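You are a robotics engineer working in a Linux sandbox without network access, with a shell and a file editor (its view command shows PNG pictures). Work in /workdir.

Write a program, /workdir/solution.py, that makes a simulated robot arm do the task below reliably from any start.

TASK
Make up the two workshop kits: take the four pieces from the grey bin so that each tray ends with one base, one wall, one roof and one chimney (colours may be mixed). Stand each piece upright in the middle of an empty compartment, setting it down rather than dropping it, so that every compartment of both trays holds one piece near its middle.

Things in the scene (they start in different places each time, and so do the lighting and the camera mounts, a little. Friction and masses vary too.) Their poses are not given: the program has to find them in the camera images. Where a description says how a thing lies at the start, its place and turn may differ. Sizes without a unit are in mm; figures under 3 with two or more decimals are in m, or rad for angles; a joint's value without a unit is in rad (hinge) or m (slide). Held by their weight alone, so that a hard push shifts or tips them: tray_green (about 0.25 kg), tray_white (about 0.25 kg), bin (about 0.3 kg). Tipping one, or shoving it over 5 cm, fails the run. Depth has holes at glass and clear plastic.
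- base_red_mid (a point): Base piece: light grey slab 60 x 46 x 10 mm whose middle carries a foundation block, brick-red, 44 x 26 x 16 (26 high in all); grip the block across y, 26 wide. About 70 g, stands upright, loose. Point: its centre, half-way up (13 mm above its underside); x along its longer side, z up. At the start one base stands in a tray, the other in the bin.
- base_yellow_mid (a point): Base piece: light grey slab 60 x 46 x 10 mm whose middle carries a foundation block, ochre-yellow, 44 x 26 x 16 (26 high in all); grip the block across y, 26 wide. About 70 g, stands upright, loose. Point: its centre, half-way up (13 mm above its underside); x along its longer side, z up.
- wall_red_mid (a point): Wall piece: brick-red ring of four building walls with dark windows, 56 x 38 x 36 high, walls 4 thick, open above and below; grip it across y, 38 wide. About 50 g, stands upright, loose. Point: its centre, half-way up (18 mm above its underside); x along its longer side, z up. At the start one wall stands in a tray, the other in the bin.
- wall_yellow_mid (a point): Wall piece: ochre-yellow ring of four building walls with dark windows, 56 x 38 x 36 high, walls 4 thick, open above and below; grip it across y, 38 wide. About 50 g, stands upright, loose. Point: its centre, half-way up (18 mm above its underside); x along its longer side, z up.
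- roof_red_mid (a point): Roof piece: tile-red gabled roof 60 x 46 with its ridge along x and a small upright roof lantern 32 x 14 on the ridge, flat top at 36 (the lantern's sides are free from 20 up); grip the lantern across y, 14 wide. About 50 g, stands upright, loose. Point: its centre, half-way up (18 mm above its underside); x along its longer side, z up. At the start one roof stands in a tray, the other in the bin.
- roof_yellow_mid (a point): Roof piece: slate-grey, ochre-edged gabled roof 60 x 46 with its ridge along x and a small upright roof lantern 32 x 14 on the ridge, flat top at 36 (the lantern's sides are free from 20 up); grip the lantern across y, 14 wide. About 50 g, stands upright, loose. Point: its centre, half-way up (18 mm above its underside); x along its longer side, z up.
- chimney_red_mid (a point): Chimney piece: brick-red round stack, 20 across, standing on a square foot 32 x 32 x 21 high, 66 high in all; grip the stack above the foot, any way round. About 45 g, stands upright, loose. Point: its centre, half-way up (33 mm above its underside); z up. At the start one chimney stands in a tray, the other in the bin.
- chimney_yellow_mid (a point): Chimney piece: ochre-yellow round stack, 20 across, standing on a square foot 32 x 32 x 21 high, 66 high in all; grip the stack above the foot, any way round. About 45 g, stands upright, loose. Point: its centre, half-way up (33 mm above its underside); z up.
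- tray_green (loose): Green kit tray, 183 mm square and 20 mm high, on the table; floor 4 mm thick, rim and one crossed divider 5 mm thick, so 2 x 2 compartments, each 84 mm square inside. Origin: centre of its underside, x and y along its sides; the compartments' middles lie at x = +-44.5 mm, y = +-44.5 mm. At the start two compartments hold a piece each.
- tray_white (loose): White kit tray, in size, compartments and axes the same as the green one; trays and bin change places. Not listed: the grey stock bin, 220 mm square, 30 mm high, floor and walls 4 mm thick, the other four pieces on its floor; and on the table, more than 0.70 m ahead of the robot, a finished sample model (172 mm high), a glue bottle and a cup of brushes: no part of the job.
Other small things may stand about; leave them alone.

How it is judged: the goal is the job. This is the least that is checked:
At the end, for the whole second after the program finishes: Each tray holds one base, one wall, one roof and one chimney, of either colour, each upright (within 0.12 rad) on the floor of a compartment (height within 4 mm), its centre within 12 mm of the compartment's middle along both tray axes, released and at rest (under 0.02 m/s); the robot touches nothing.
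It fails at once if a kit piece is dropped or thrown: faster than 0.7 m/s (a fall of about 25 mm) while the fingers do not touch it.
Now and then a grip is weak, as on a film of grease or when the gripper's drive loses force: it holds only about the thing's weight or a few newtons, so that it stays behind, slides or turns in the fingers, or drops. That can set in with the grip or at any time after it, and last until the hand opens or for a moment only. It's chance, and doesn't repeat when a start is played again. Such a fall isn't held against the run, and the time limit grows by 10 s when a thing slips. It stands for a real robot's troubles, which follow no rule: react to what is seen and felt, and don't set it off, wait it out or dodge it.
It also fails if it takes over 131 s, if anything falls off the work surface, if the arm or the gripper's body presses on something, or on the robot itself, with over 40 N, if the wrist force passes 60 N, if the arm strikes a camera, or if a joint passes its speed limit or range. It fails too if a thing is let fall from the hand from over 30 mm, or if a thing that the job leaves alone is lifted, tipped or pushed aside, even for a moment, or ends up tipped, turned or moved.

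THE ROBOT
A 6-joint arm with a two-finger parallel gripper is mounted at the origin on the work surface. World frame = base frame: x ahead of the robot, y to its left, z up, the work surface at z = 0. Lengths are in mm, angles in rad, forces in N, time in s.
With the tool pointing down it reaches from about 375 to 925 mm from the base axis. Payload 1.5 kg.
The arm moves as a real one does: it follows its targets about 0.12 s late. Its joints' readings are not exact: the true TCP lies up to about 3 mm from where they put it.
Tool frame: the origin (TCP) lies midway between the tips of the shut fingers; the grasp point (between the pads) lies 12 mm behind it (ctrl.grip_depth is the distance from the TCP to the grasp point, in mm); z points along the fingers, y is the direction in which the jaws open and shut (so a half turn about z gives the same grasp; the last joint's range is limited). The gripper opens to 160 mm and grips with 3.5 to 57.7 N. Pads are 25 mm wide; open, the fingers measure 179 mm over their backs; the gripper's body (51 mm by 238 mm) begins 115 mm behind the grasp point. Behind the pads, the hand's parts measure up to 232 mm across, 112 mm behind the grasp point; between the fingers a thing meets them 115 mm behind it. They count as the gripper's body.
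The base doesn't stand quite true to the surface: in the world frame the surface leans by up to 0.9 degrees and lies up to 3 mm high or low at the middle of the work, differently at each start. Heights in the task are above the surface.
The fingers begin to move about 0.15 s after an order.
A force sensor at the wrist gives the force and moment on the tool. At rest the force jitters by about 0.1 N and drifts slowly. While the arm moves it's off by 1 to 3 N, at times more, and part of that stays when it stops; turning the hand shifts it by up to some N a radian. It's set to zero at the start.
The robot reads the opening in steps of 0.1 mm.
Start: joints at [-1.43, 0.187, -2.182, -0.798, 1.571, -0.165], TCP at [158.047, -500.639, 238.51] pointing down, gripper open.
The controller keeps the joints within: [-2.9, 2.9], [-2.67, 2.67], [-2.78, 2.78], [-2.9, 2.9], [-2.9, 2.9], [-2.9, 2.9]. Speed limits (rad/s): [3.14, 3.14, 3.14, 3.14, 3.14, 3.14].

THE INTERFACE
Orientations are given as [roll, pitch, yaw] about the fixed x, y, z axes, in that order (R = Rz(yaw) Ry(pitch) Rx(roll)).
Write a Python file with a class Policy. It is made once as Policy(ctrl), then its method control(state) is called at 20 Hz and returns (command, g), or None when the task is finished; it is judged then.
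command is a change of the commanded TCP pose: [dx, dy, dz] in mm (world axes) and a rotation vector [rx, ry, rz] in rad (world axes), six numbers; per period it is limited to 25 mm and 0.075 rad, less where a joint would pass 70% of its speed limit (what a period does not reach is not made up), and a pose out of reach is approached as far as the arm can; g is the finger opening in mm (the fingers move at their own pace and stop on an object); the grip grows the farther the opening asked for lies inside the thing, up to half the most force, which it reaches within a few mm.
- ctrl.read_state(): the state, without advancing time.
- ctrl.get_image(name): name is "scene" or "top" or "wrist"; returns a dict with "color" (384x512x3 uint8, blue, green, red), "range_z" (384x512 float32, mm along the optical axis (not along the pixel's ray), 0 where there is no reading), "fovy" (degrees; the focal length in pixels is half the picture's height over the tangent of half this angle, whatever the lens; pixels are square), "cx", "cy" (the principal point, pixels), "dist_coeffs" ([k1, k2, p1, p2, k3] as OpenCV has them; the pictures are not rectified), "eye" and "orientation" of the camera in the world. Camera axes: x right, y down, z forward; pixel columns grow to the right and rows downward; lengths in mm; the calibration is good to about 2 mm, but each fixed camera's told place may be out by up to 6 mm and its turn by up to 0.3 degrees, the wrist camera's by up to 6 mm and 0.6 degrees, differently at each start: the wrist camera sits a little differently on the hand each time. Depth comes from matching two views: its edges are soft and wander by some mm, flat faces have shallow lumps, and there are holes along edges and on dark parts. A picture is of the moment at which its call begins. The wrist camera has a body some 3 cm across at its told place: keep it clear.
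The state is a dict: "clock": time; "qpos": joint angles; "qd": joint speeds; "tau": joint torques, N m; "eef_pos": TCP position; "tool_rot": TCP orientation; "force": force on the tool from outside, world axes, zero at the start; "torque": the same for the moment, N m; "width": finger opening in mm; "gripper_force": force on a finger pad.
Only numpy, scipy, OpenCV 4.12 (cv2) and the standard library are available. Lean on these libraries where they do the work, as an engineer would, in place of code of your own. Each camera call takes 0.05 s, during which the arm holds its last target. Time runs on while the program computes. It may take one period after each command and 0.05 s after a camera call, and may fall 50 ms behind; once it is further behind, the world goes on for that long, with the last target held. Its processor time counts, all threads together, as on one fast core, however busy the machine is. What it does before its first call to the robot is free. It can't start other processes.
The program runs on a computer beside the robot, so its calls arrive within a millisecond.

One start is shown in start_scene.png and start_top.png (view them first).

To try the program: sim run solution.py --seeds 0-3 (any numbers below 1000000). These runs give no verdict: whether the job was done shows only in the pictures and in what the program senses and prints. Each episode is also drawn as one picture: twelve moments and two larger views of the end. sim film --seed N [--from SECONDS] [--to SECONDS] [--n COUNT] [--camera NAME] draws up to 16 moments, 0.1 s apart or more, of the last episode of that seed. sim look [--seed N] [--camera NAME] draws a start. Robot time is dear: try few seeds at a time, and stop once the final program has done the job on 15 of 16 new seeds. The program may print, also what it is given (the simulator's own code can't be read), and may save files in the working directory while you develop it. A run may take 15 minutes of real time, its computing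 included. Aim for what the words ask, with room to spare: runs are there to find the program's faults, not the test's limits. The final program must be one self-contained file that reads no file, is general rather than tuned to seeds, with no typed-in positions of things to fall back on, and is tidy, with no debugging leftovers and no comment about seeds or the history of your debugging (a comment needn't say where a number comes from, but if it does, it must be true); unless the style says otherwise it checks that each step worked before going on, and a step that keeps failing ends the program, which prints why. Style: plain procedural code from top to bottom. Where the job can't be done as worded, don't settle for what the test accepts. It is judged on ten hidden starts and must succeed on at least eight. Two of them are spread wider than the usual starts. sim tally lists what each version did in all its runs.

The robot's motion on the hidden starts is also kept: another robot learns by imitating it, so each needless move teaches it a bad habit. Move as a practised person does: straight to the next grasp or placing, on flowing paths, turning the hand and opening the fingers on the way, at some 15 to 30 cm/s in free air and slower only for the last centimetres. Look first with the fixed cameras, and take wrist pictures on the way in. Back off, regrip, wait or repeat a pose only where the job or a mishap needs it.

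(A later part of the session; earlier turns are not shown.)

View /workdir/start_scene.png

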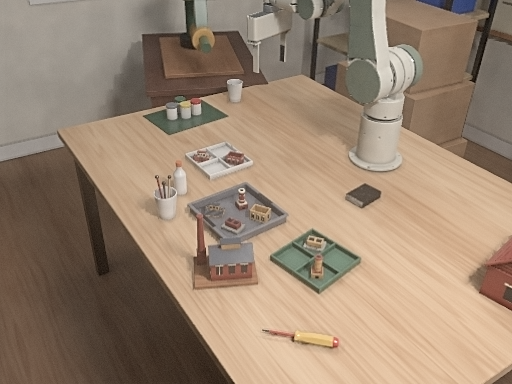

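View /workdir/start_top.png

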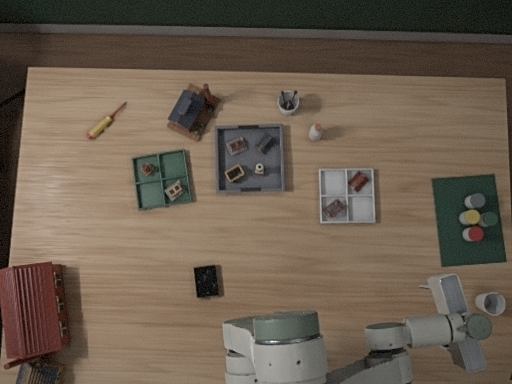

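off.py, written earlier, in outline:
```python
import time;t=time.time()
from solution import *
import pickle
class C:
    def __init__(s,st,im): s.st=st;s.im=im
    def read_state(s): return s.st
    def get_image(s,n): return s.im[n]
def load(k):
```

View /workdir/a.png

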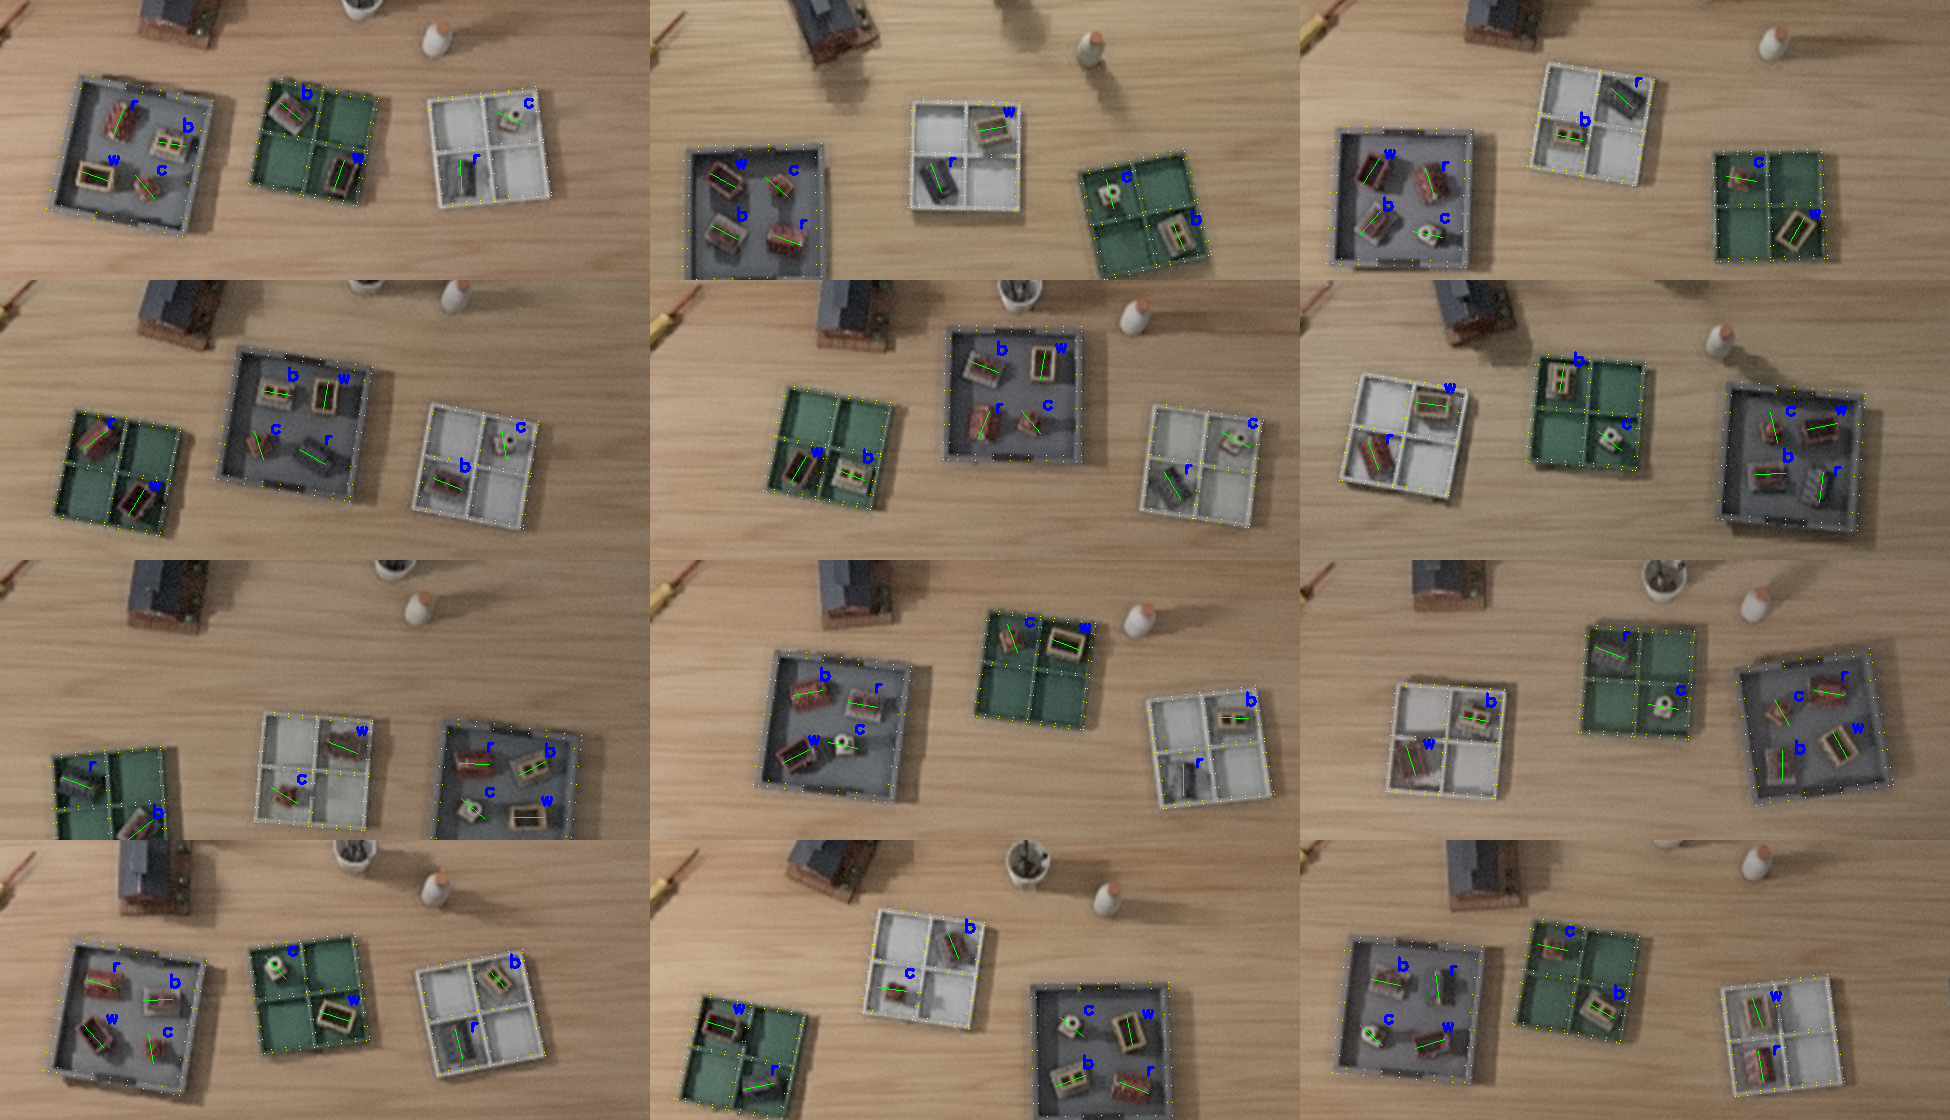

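```bash
cd /workdir; cat > o2.py <<'E'
from off import *
D={k:[] for k in KINDS}
for k in range(12):
    w=load(k)
    for p in w.pieces:
        if p.stock=='tray':
            b,c=seat_of(w,p);D[p.kind].append((to_local(b.pose,p.pose[:3,3])-CELLS[c])[:2])
for k in D: print(k,np.round(np.array(D[k]).T).astype(int),sep='\n')
E
OMP_NUM_THREADS=1 python3 o2.py
cat > dbg_tail.py <<'E'

# ---- development logging
import pickle, os
np.set_printoptions(precision=2,suppress=True,linewidth=200)
LOG=[];IMS=[];EV=[]
def _wrapgen(name):
    f=globals()[name]
    def g(w,*a,**k):
        EV.append('%.2f %s %s'%(w.state['clock'],name,[getattr(x,'kind',None) or (round(float(x),1) if np.isscalar(x) else '') for x in a]))
        return (yield from f(w,*a,**k))
    globals()[name]=g
for n in ('pick','place','recover','look_for','touch_down','move_fingers'): _wrapgen(n)
_tv=take_view
def take_view(w):
    import copy
    snap=dict(st=w.ctrl.read_state(),table=w.table,containers=copy.deepcopy(w.containers),pieces=copy.deepcopy(w.pieces),held=[p is w.held for p in w.pieces],in_hand=w.in_hand,mount=w.mount)
    c=w.ctrl
    class P:
        read_state=staticmethod(c.read_state)
        def get_image(s,n):
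            snap['im']=c.get_image(n);return snap['im']
    w.ctrl=P();v=_tv(w);w.ctrl=c;IMS.append(snap)
    EV.append('%.2f view %d %s'%(snap['st']['clock'],len(IMS)-1,[b.seen for b in w.containers]));return v
_fp=fit_piece
def fit_piece(w,view,kind,points,guesses,keep=1):
    q,p=_fp(w,view,kind,points,guesses,keep)
    EV.append('      fit %s n=%d g=%d q=%.2f %s'%(kind,len(points),len(guesses),q,'' if p is None else '%s yaw %.2f tilt %.2f d=%s'%(p[:3,3],yaw_of(p),tilt_of(p),p[:3,3]-guesses[0][:3,3] if len(guesses)==1 else '')))
    return q,p
_c=Policy.control
def control(s,st):
    t=time.process_time()
    try: r=_c(s,st)
    except Exception:
        import traceback;print(traceback.format_exc());r=None
    w=s.world
    LOG.append((st,r,time.process_time()-t,w.held is not None))
    if r is None:
        o=[]
        for p in w.pieces:
            se=seat_of(w,p)
            o.append('%s/%s%s %s t%.2f'%(p.kind,p.stock,'' if p.seen else '?',None if se is None else ([b is se[0] for b in w.containers].index(True),np.round(to_local(se[0].pose,p.pose[:3,3])-CELLS[se[1]],1).tolist()),tilt_of(p.pose)))
        print('; '.join(o[:4]));print('; '.join(o[4:]))
        k=len([f for f in os.listdir('r') if f.endswith('pkl')]);print('log',k)
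        pickle.dump((LOG,IMS),open(f'r/{k}.pkl','wb'));open(f'r/{k}.txt','w').write('\n'.join(EV))
    return r
Policy.control=control
E
mkdir -p r; cat solution.py dbg_tail.py > dbg.py; sim run dbg.py --seeds 0; cat r/0.txt
```

```text
import 1.350477933883667
chimney
[[-4  0  0 -2  6 -2  0  2  5  6 -2  3]
 [ 1  4  1  6 -5  0  1  0 -3  5  0  2]]
wall
[[-3  0  0  0 -1 10 -3  3  6 -2 -1 -2]
 [-8  2  2  1 -6  5 -1 -2  8  4 -2 -9]]
roof
[[ 2  3  5  3  1  1 -3 -5  1 -3  1 -3]
 [ 8  1  1  0  0 -3  5  9  3  2  2  0]]
base
[[ -3  -5  12   4   4   8   0  -3  -6   4  -1   1]
 [  4   0 -10   1  -4   0  -5  -2  -2   6   0  -8]]
seed 0: ran (31.65 s, 0.25 s of it while the program computed)
  peaks (forces smoothed over 0.04 s; joint_speed as a share of its limit): {'wrist_N': 8.12, 'joint_speed': 0.41}
  printed:
    both kits are complete
    chimney/bin (1, [3.5, 0.9, -0.0]) t0.01; roof/bin (1, [2.2, 2.1, -0.1]) t0.02; base/bin (2, [-0.1, 1.2, -0.0]) t0.02; wall/bin (2, [3.0, -0.7, -0.1]) t0.02
    wall/tray? (1, [-1.9, -11.4, -0.0]) t0.02; base/tray? (1, [-5.7, 3.6, -0.0]) t0.02; roof/tray? (2, [1.5, 5.3, -0.0]) t0.02; chimney/tray? (2, [-0.8, 0.7, -0.0]) t0.02
    log 0
seed 0 drawn, picture: /workdir/pics/film_16_0.png
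1 run
0.00 pick ['chimney']
3.60 view 0 [True, True, False]
4.05 view 1 [True, True, False]
      fit chimney n=253 g=300 q=1.00 [505.91 275.98   8.39] yaw 2.10 tilt 0.06 d=
      fit roof n=869 g=300 q=0.99 [618.02 323.77   9.49] yaw 2.79 tilt 0.02 d=
      fit wall n=869 g=300 q=0.15 [616.43 318.2    5.99] yaw 2.81 tilt 0.55 d=
      fit base n=832 g=300 q=0.95 [578.76 238.37   8.05] yaw 1.26 tilt 0.02 d=
5.10 move_fingers [12.0]
5.45 place ['chimney']
6.75 view 2 [True, True, False]
      fit chimney n=692 g=1 q=1.00 [543.88  82.4   67.17] yaw 2.15 tilt 0.01 d=[ 0.89 -0.63 -0.04]
6.85 touch_down ['']
7.75 move_fingers [31.3]
8.05 view 3 [True, True, False]
      fit chimney n=837 g=1 q=1.00 [552.    53.55   6.52] yaw 2.18 tilt 0.01 d=[ 2.58  0.07 -0.2 ]
8.15 pick ['wall']
9.45 view 4 [True, True, False]
      fit wall n=399 g=300 q=1.00 [522.29 356.05   9.18] yaw 1.37 tilt 0.01 d=
9.90 view 5 [True, True, False]
      fit wall n=231 g=1 q=1.00 [523.9  355.67   8.81] yaw 1.37 tilt 0.02 d=[ 0.26 -2.9   0.01]
      fit roof n=882 g=1 q=0.99 [618.21 323.03   9.34] yaw 2.80 tilt 0.02 d=[-0.8  -1.99  0.27]
      fit base n=968 g=1 q=0.87 [578.66 237.41   8.09] yaw 1.29 tilt 0.02 d=[-1.18 -2.16  0.05]
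10.80 move_fingers [30.0]
11.15 place ['wall']
13.60 view 6 [True, True, False]
14.05 view 7 [True, True, True]
      fit wall n=912 g=1 q=1.00 [ 606.87 -212.03   94.13] yaw 1.65 tilt 0.01 d=[-0.01 -0.65 -0.28]
14.15 touch_down ['']
15.30 move_fingers [49.9]
15.60 view 8 [True, True, True]
      fit wall n=1003 g=1 q=1.00 [ 614.86 -242.23    3.72] yaw 1.67 tilt 0.02 d=[ 1.86 -0.12 -0.2 ]
15.70 pick ['roof']
18.30 view 9 [True, True, True]
      fit roof n=929 g=1 q=1.00 [617.03 323.77   8.29] yaw 2.80 tilt 0.01 d=[-0.8   2.24 -0.31]
      fit base n=1043 g=1 q=1.00 [577.65 239.59   7.09] yaw 1.31 tilt 0.02 d=[0.03 3.37 0.16]
19.00 move_fingers [6.0]
19.35 place ['roof']
21.35 view 10 [True, True, True]
      fit roof n=1020 g=1 q=1.00 [617.67 -20.56  95.36] yaw 2.96 tilt 0.01 d=[-0.19  0.9  -0.09]
21.45 touch_down ['']
22.50 move_fingers [25.8]
22.80 view 11 [True, True, True]
      fit roof n=1291 g=1 q=1.00 [621.27 -49.52   5.35] yaw 2.97 tilt 0.02 d=[ 1.48  1.85 -0.42]
22.90 pick ['base']
24.65 view 12 [True, True, True]
      fit base n=974 g=1 q=0.98 [576.01 238.98   8.06] yaw 1.27 tilt 0.02 d=[ 0.45 -0.24 -0.05]
25.30 move_fingers [18.0]
25.65 place ['base']
28.40 view 13 [True, True, True]
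      fit base n=1352 g=1 q=1.00 [ 532.28 -308.2    95.31] yaw 0.15 tilt 0.01 d=[-0.05  0.14 -0.22]
28.50 touch_down ['']
29.45 move_fingers [37.9]
29.75 view 14 [True, True, True]
      fit base n=1580 g=1 q=0.98 [ 531.52 -336.34    3.12] yaw 0.09 tilt 0.02 d=[-0.77  1.47 -0.77]
```

View /workdir/pics/film_16_0.png

```bash
cd /workdir; cat > tr.py <<'E'
import pickle,sys,numpy as np
np.set_printoptions(precision=1,suppress=True,linewidth=200)
L,I=pickle.load(open(f'r/{sys.argv[1]}.pkl','rb'))
a,b=float(sys.argv[2]),float(sys.argv[3])
for st,r,t,h in L:
    if a<=st['clock']<=b and r: print('%.2f'%st['clock'],st['eef_pos'],'cmd',r[0][:3],'%.3f'%np.linalg.norm(r[0][3:]),'F',st['force'],'w %.1f/%.0f gf %.1f cpu %.0f'%(st['width'],r[1],st['gripper_force'],t*1000),'H' if h else '')
E
python3 tr.py 0 3.3 9
```

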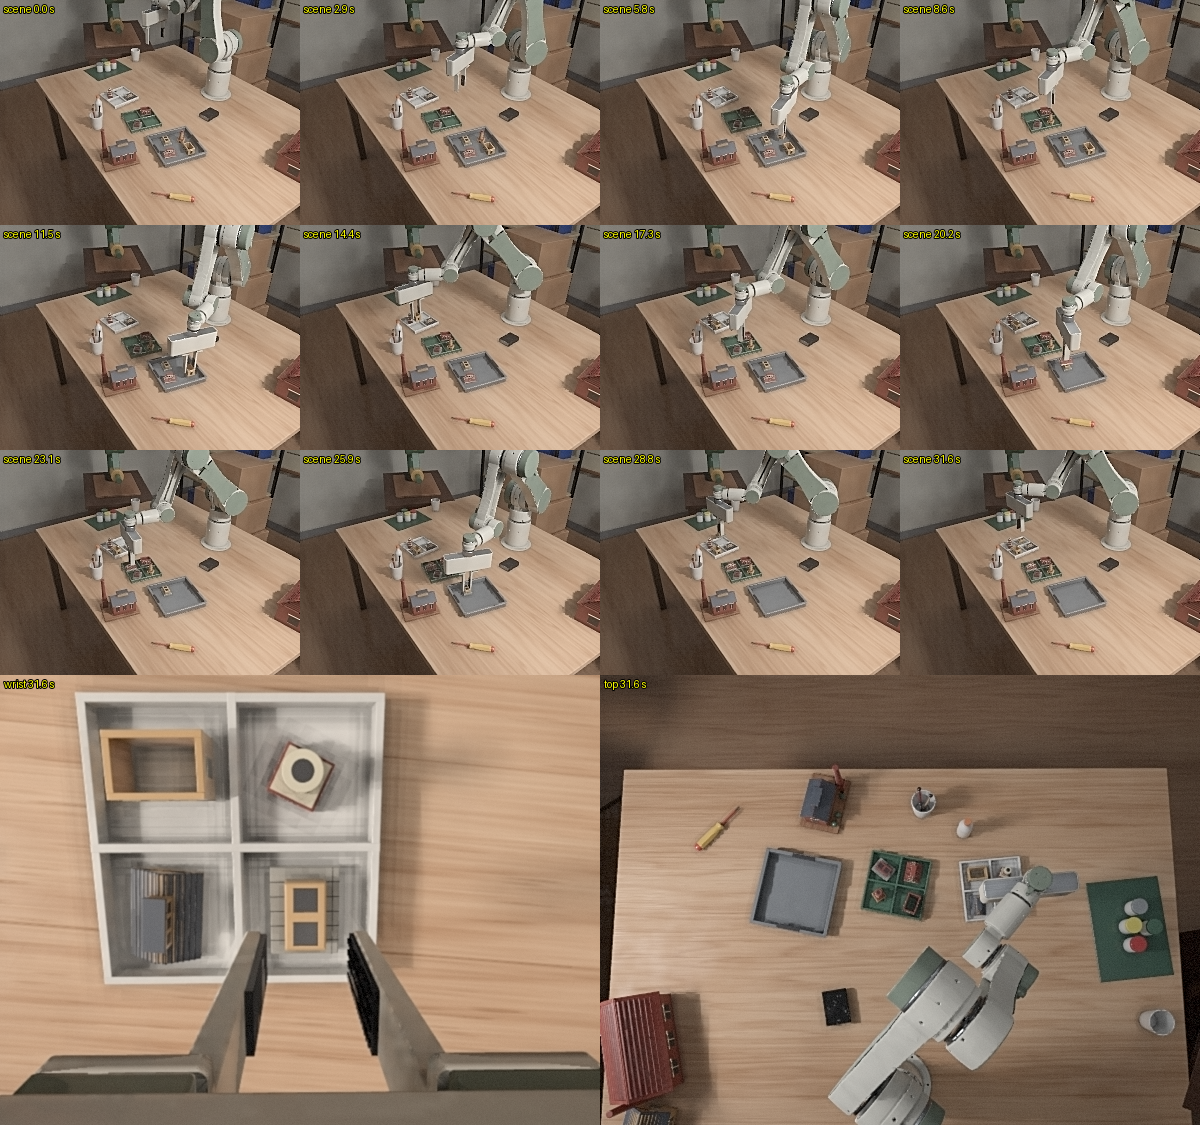

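```text
3.30 [477.4  87.  154.8] cmd [ 3.  13.3 -1.7] 0.003 F [-0.2 -0.3 -0.5] w 66.0/66 gf 0.0 cpu 0 
3.35 [481.  100.2 153.3] cmd [ 2.9 13.4 -1.7] 0.003 F [-0.4 -1.   0.3] w 66.0/66 gf 0.0 cpu 0 
3.40 [484.1 113.4 151.5] cmd [ 2.8 13.4 -1.7] 0.003 F [-0.7 -0.4  0.3] w 66.0/66 gf 0.0 cpu 0 
3.45 [487.  126.7 149.7] cmd [ 2.7 13.5 -1.7] 0.003 F [-0.5  0.   0.6] w 66.0/66 gf 0.0 cpu 0 
3.50 [489.9 140.1 147.9] cmd [ 2.5 13.5 -1.7] 0.003 F [ 0.3  0.4 -0.7] w 66.0/66 gf 0.0 cpu 0 
3.55 [492.7 153.5 146.2] cmd [ 2.4 13.6 -1.7] 0.003 F [ 0.  -0.6 -0.8] w 66.0/66 gf 0.0 cpu 0 
3.60 [495.3 166.9 144.4] cmd [ 2.3 13.6 -1.7] 0.003 F [-0.9 -0.1 -1. ] w 66.0/66 gf 0.0 cpu 47 
3.70 [499.6 192.5 141.2] cmd [ 2.2 13.7 -1.7] 0.003 F [ 0.3  4.3 -0.2] w 66.0/66 gf 0.0 cpu 0 
3.75 [500.9 198.6 140.1] cmd [ 2.1 13.7 -1.7] 0.003 F [-1.  -2.8 -0.2] w 66.0/66 gf 0.0 cpu 0 
3.80 [502.5 208.6 138.6] cmd [ 1.8 13.1 -1.6] 0.003 F [ 0.2 -1.8  0.3] w 66.0/66 gf 0.0 cpu 0 
3.85 [504.1 221.4 137.1] cmd [ 1.5 11.2 -1.4] 0.003 F [-0.5 -0.4  0.1] w 66.0/66 gf 0.0 cpu 0 
3.90 [506.6 234.6 135.6] cmd [ 1.1  8.5 -2. ] 0.002 F [ 0.3 -0.5 -0.8] w 66.0/66 gf 0.0 cpu 0 
3.95 [508.5 247.7 134. ] cmd [ 0.7  5.4 -4.1] 0.001 F [-0.1  1.1 -0.5] w 66.0/66 gf 0.0 cpu 0 
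4.00 [510.  259.6 132.5] cmd [ 0.3  2.6 -6.7] 0.001 F [-0.9  2.1 -0.3] w 66.0/66 gf 0.0 cpu 0 
4.05 [511.6 269.1 130.7] cmd [ 0.1  0.7 -8.3] 0.000 F [0.  1.8 1.1] w 66.0/66 gf 0.0 cpu 30 
4.15 [512.  278.2 121.8] cmd [-0.6 -0.3 -8.1] 0.000 F [ 0.3  2.  -0.9] w 66.0/36 gf 0.0 cpu 29 
4.20 [511.2 278.2 116.9] cmd [-1.8 -0.8 -6.4] 0.001 F [-1.8 -0.9 -0.4] w 66.0/36 gf 0.0 cpu 35 
4.25 [513.4 279.3 112.7] cmd [-2.4 -1.  -4.3] 0.001 F [0.9 0.9 2.2] w 66.0/36 gf 0.0 cpu 19 
4.30 [513.6 278.9 106. ] cmd [-1.8 -0.8 -3.3] 0.001 F [1.2 0.  0.9] w 66.0/36 gf 0.0 cpu 0 
4.35 [510.8 277.8  98. ] cmd [-0.6 -0.3 -3.8] 0.000 F [ 0.5 -0.4 -1.7] w 61.6/36 gf 0.0 cpu 0 
4.40 [507.3 276.9  91.7] cmd [ 0.   0.  -4.3] 0.000 F [-1.4  0.4 -1.5] w 53.4/36 gf 0.0 cpu 0 
4.45 [505.4 276.1  87.5] cmd [ 0.   0.  -4.3] 0.000 F [-0.8 -0.  -1.1] w 44.1/36 gf 0.0 cpu 0 
4.50 [505.2 276.   84.3] cmd [ 0.   0.  -4.3] 0.000 F [-0.7 -0.2 -0.1] w 38.9/36 gf 0.0 cpu 0 
4.55 [505.8 276.3  81.2] cmd [ 0.   0.  -4.3] 0.000 F [-0.1  0.7  0.1] w 37.0/36 gf 0.0 cpu 0 
4.60 [506.4 276.4  77.5] cmd [ 0.   0.  -4.3] 0.000 F [0.  0.4 0.3] w 36.4/36 gf 0.0 cpu 0 
4.65 [506.6 276.4  73.3] cmd [ 0.   0.  -4.3] 0.000 F [ 0.   0.2 -0.1] w 36.2/36 gf 0.0 cpu 0 
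4.70 [506.5 276.3  68.8] cmd [ 0.   0.  -4.3] 0.000 F [-0.5 -0.1  0.3] w 36.0/36 gf 0.0 cpu 0 
4.75 [506.3 276.2  64.3] cmd [ 0.   0.  -4.3] 0.000 F [-0.5 -0.5  0.2] w 36.0/36 gf 0.0 cpu 0 
4.80 [506.2 276.1  59.9] cmd [ 0.   0.  -4.3] 0.000 F [-0.5  0.1 -0.4] w 36.0/36 gf 0.0 cpu 0 
4.85 [506.2 276.1  55.5] cmd [ 0.   0.  -4.2] 0.000 F [-0.2 -0.3 -0.3] w 36.0/36 gf 0.0 cpu 0 
4.90 [506.1 276.   51.2] cmd [ 0.   0.  -3.6] 0.000 F [-0.  -0.   0.1] w 36.0/36 gf 0.0 cpu 0 
4.95 [505.8 275.9  46.7] cmd [ 0.   0.  -2.5] 0.000 F [-0.1  0.2 -0.1] w 36.0/36 gf 0.0 cpu 0 
5.00 [505.3 275.7  42.3] cmd [ 0.   0.  -1.3] 0.000 F [-0.1 -0.1 -0.2] w 36.0/36 gf 0.0 cpu 0 
5.05 [504.8 275.5  38.3] cmd [ 0.   0.  -0.3] 0.000 F [-0.5 -0.1 -0.7] w 36.0/36 gf 0.0 cpu 0 
5.10 [504.5 275.4  35.4] cmd [0. 0. 0.] 0.000 F [-0.9  0.1 -1.3] w 36.0/12 gf 0.0 cpu 0 
5.15 [504.6 275.4  33.9] cmd [0. 0. 0.] 0.000 F [-1.  -0.1 -1.1] w 36.0/12 gf 0.0 cpu 0 
5.20 [505.1 275.6  33.7] cmd [0. 0. 0.] 0.000 F [-0.7 -0.2 -0.6] w 36.0/12 gf 0.0 cpu 0 
5.25 [505.7 275.9  34.2] cmd [0. 0. 0.] 0.000 F [-0.6 -0.5  0.1] w 36.0/12 gf 0.0 cpu 0 
5.30 [506.2 276.1  34.5] cmd [0. 0. 0.] 0.000 F [0.1 0.4 0.1] w 31.6/12 gf 0.0 cpu 0 
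5.35 [506.  276.   34.4] cmd [0. 0. 0.] 0.000 F [-0.3  0.3  0. ] w 23.5/12 gf 0.0 cpu 0 
5.40 [506.  276.   34.4] cmd [0. 0. 0.] 0.000 F [-0.5  0.4 -0.8] w 19.4/12 gf 28.8 cpu 0 
5.45 [506.1 276.   34.4] cmd [0.  0.  0.9] 0.000 F [-0.4  0.3 -0.3] w 19.3/12 gf 28.8 cpu 22 H
5.50 [506.  276.   34.4] cmd [0.  0.  3.2] 0.000 F [-0.6  0.  -0.7] w 19.3/12 gf 28.8 cpu 0 H
5.55 [506.1 276.   34.6] cmd [0.  0.  6.2] 0.000 F [-0.3  0.2 -0.4] w 19.3/12 gf 28.8 cpu 0 H
5.60 [505.9 275.9  35.3] cmd [0.  0.  8.9] 0.000 F [-0.5  0.2 -1.2] w 19.3/12 gf 28.8 cpu 0 H
5.65 [505.3 275.6  37.5] cmd [ 0.   0.  10.3] 0.000 F [-0.6  0.1 -2. ] w 19.3/12 gf 28.8 cpu 0 H
5.70 [504.7 275.4  42.5] cmd [ 0.   0.  10.3] 0.000 F [-0.5 -0.1 -2.5] w 19.3/12 gf 28.8 cpu 0 H
5.75 [504.7 275.4  50.6] cmd [ 0.1 -0.6  8.9] 0.000 F [-0.4 -0.2 -1.8] w 19.3/12 gf 28.8 cpu 0 H
5.80 [505.4 275.7  60.9] cmd [ 0.5 -2.4  6.2] 0.001 F [-0.2  0.  -1. ] w 19.3/12 gf 28.8 cpu 1 H
5.85 [506.4 276.1  72.1] cmd [ 1.  -5.   3.2] 0.002 F [-0.1  0.2 -0.2] w 19.3/12 gf 28.8 cpu 0 H
5.90 [507.3 276.   82.4] cmd [ 1.6 -7.9  0.9] 0.003 F [-0.9 -0.   1.5] w 19.3/12 gf 28.8 cpu 0 H
5.95 [508.8 274.5  90.5] cmd [  2.1 -10.5   0. ] 0.003 F [0.1 1.7 1.6] w 19.3/12 gf 28.8 cpu 0 H
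6.00 [510.5 270.5  95.6] cmd [  2.4 -12.4   0. ] 0.004 F [0.3 2.6 2.3] w 19.3/12 gf 28.8 cpu 0 H
6.05 [511.6 263.1  96.9] cmd [  2.6 -13.1   0. ] 0.004 F [-0.3  2.3  1.8] w 19.3/12 gf 28.8 cpu 0 H
6.10 [511.8 252.3  95.3] cmd [  2.6 -13.1   0. ] 0.004 F [-0.4  1.8  0. ] w 19.3/12 gf 28.8 cpu 0 H
6.15 [512.6 239.9  93.8] cmd [  2.6 -13.1   0. ] 0.004 F [-1.1  1.  -0.7] w 19.3/12 gf 28.8 cpu 0 H
6.20 [514.8 226.9  93.2] cmd [  2.6 -13.1   0. ] 0.004 F [-0.6  0.4 -0.4] w 19.3/12 gf 28.8 cpu 0 H
6.25 [517.6 213.6  93.1] cmd [  2.6 -13.1   0. ] 0.004 F [-1.   0.  -0.2] w 19.3/12 gf 28.8 cpu 0 H
6.30 [520.2 200.4  93.1] cmd [  2.6 -13.1   0. ] 0.004 F [-1.2 -0.6 -0.4] w 19.3/12 gf 28.8 cpu 0 H
6.35 [522.9 187.2  93.1] cmd [  2.6 -13.1   0. ] 0.004 F [-0.8 -0.1  0.2] w 19.3/12 gf 28.8 cpu 0 H
6.40 [525.5 174.1  93.1] cmd [  2.6 -13.1   0. ] 0.004 F [-0.7  0.2 -0.9] w 19.3/12 gf 28.8 cpu 0 H
6.45 [528.1 160.9  93.1] cmd [  2.6 -13.1   0. ] 0.004 F [-0.5  0.5 -0.6] w 19.3/12 gf 28.8 cpu 0 H
6.50 [530.7 147.8  93.1] cmd [  2.6 -13.1   0. ] 0.004 F [-1.4 -0.  -0.8] w 19.3/12 gf 28.8 cpu 0 H
6.55 [533.3 134.7  93.1] cmd [  2.6 -13.1   0. ] 0.004 F [-1.4 -0.5 -0.7] w 19.3/12 gf 28.8 cpu 0 H
6.60 [535.8 121.6  93.1] cmd [  2.4 -12.4   0. ] 0.004 F [-0.8 -0.3 -0.6] w 19.3/12 gf 28.8 cpu 0 H
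6.65 [538.4 108.5  93.1] cmd [  2.1 -10.5   0. ] 0.003 F [ 0.3 -0.1 -0.7] w 19.3/12 gf 28.8 cpu 0 H
6.70 [540.9  95.5  93.2] cmd [ 1.6 -7.9 -1.5] 0.003 F [ 1.  -0.1  0.1] w 19.3/12 gf 28.8 cpu 0 H
6.75 [543.   83.   93.2] cmd [ 1.  -5.  -4.8] 0.002 F [-0.3 -1.  -0.3] w 19.3/12 gf 28.8 cpu 26 H
6.85 [546.8  64.   92.8] cmd [ 0.4 -2.5 -7.4] 0.001 F [ 0.8 -3.2  0.2] w 19.3/12 gf 28.8 cpu 14 H
6.90 [548.1  60.7  92.1] cmd [-0.1 -0.8 -7.9] 0.001 F [-1.3 -0.4  1.5] w 19.3/12 gf 28.8 cpu 0 H
6.95 [550.3  58.4  89.6] cmd [-0.3 -0.2 -6.7] 0.001 F [-0.4  0.8  2.5] w 19.3/12 gf 28.8 cpu 0 H
7.00 [551.3  55.5  83.5] cmd [-0.2 -0.1 -4.9] 0.001 F [ 0.4 -1.   1.4] w 19.3/12 gf 28.8 cpu 0 H
7.05 [550.3  54.5  75. ] cmd [-0.1 -0.  -4.2] 0.000 F [-0.4 -0.8 -0.2] w 19.3/12 gf 28.8 cpu 0 H
7.10 [549.1  54.3  67. ] cmd [ 0.   0.  -4.2] 0.000 F [-0.3  0.5 -0.9] w 19.3/12 gf 28.8 cpu 0 H
7.15 [548.2  54.1  60.6] cmd [ 0.   0.  -4.2] 0.000 F [-0.5  0.  -0.8] w 19.3/12 gf 28.8 cpu 0 H
7.20 [548.1  54.2  55.8] cmd [ 0.   0.  -4.2] 0.000 F [-0.8  0.5 -1. ] w 19.3/12 gf 28.8 cpu 0 H
7.25 [548.6  54.3  52. ] cmd [ 0.   0.  -4.2] 0.000 F [-0.4  0.3 -0.9] w 19.3/12 gf 28.8 cpu 0 H
7.30 [548.8  54.1  48.2] cmd [ 0.   0.  -3.5] 0.000 F [-0.3 -0.3 -0.3] w 19.3/12 gf 28.8 cpu 0 H
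7.35 [548.6  54.2  44. ] cmd [ 0.  0. -2.] 0.000 F [-0.1  0.2  0.1] w 19.3/12 gf 28.8 cpu 1 H
7.40 [548.3  54.3  39.8] cmd [ 0.   0.  -0.6] 0.000 F [-0.5  0.3 -0.1] w 19.3/12 gf 28.8 cpu 0 H
7.45 [547.9  54.2  36. ] cmd [ 0.   0.  -0.4] 0.000 F [-0.4  0.2 -1.1] w 19.3/12 gf 28.8 cpu 0 H
7.50 [547.6  54.2  33.3] cmd [ 0.   0.  -0.4] 0.000 F [-0.4  0.3 -1.1] w 19.3/12 gf 28.8 cpu 0 H
7.55 [548.   54.1  32.6] cmd [ 0.   0.  -0.4] 0.000 F [-0.9  0.4  1.4] w 19.3/12 gf 28.8 cpu 0 H
7.60 [548.8  54.1  32.6] cmd [ 0.   0.  -0.4] 0.000 F [ 0.2  0.4 -0.2] w 19.3/12 gf 28.8 cpu 0 H
7.65 [549.   54.   32.5] cmd [ 0.   0.  -0.4] 0.000 F [-0.8  0.2  0.3] w 19.3/12 gf 28.8 cpu 0 H
7.70 [549.3  54.   32.5] cmd [ 0.   0.  -0.4] 0.000 F [-0.6  0.4  1.2] w 19.3/12 gf 28.8 cpu 0 H
7.75 [549.6  54.   32.5] cmd [0. 0. 0.] 0.000 F [-1.2  0.3  2.6] w 19.3/31 gf 28.9 cpu 0 
7.80 [550.1  53.9  32.5] cmd [0. 0. 0.] 0.000 F [-1.1  0.5  5. ] w 19.3/31 gf 28.9 cpu 0 
7.85 [550.5  53.9  32.5] cmd [0. 0. 0.] 0.000 F [-1.9  0.2  7.8] w 19.3/31 gf 28.9 cpu 0 
7.90 [550.6  53.9  32.4] cmd [0. 0. 0.] 0.000 F [-2.2  0.4  8.7] w 19.3/31 gf 28.9 cpu 0 
7.95 [549.9  53.9  31.6] cmd [0. 0. 0.] 0.000 F [-0.3  0.3  0.1] w 23.7/31 gf 0.0 cpu 0 
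8.00 [549.   53.8  30.9] cmd [0. 0. 0.] 0.000 F [-1.4 -0.  -0.7] w 28.7/31 gf 0.0 cpu 0 
8.05 [549.6  53.9  31.1] cmd [ 0. -0.  1.] 0.000 F [0.3 0.5 0.2] w 30.4/31 gf 0.0 cpu 35 
8.15 [549.1  53.9  30.8] cmd [ 0.  -0.   4.5] 0.000 F [-0.5  0.4 -0.2] w 31.2/31 gf 0.0 cpu 6 
8.20 [549.2  53.9  30.8] cmd [ 0.  -0.  10.1] 0.000 F [-0.   0.2  0.4] w 31.3/31 gf 0.0 cpu 0 
8.25 [548.1  53.8  30.9] cmd [ 0.  -0.  15.6] 0.000 F [-0.1 -0.2 -1.2] w 31.3/31 gf 0.0 cpu 0 
8.30 [546.2  53.7  33.4] cmd [ 0. -0. 19.] 0.000 F [-0.2 -0.1 -3.3] w 31.3/31 gf 0.0 cpu 0 
8.35 [544.7  53.7  41. ] cmd [ 0.  -0.  18.9] 0.000 F [-1.3 -0.7 -3.4] w 31.3/31 gf 0.0 cpu 0 
8.40 [544.3  53.7  54.4] cmd [ 0.  -0.  15.4] 0.000 F [-0.9 -0.2 -2.6] w 31.3/31 gf 0.0 cpu 0 
8.45 [545.3  53.7  72.6] cmd [-0.1  0.6  9.8] 0.002 F [-1.3 -0.  -1. ] w 31.3/84 gf 0.0 cpu 0 
8.50 [547.1  53.8  92.6] cmd [-0.2  2.4  4.3] 0.007 F [-0.7  0.4  0.6] w 31.3/84 gf 0.0 cpu 0 
8.55 [549.6  53.8 111.1] cmd [-0.4  5.   0.9] 0.015 F [-0.2 -0.2  2.4] w 31.3/84 gf 0.0 cpu 0 
8.60 [551.8  53.8 124.9] cmd [-0.7  7.9  0. ] 0.024 F [ 0.3 -1.6  3.5] w 31.3/84 gf 0.0 cpu 0 
8.65 [552.4  55.6 132.2] cmd [-0.9 10.5  0. ] 0.032 F [ 0.2 -2.4  3. ] w 35.7/84 gf 0.0 cpu 0 
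8.70 [551.   59.9 133.8] cmd [-1.1 12.4  0. ] 0.038 F [-0.1 -1.9  2. ] w 43.8/84 gf 0.0 cpu 0 
8.75 [548.5  66.8 132.6] cmd [-1.2 13.2  0. ] 0.041 F [ 0.4 -1.4  0.2] w 53.3/84 gf 0.0 cpu 0 
8.80 [546.1  76.4 131.2] cmd [-1.2 13.2  0. ] 0.041 F [-0.2 -1.1 -1.1] w 63.3/84 gf 0.0 cpu 0 
8.85 [544.8  88.2 130.8] cmd [-1.2 13.2  0. ] 0.041 F [-1.1 -0.3 -0.9] w 73.3/84 gf 0.0 cpu 0 
8.90 [543.7 101.1 130.7] cmd [-1.2 13.2  0. ] 0.041 F [-0.2 -1.  -0.4] w 80.2/84 gf 0.0 cpu 0 
8.95 [542.6 114.4 130.5] cmd [-1.2 13.2  0. ] 0.041 F [-1.5 -0.9 -0.6] w 82.7/84 gf 0.0 cpu 0 
9.00 [541.4 127.8 130.5] cmd [-1.2 13.2  0. ] 0.041 F [-0.4 -0.7  0.6] w 83.5/84 gf 0.0 cpu 0
```

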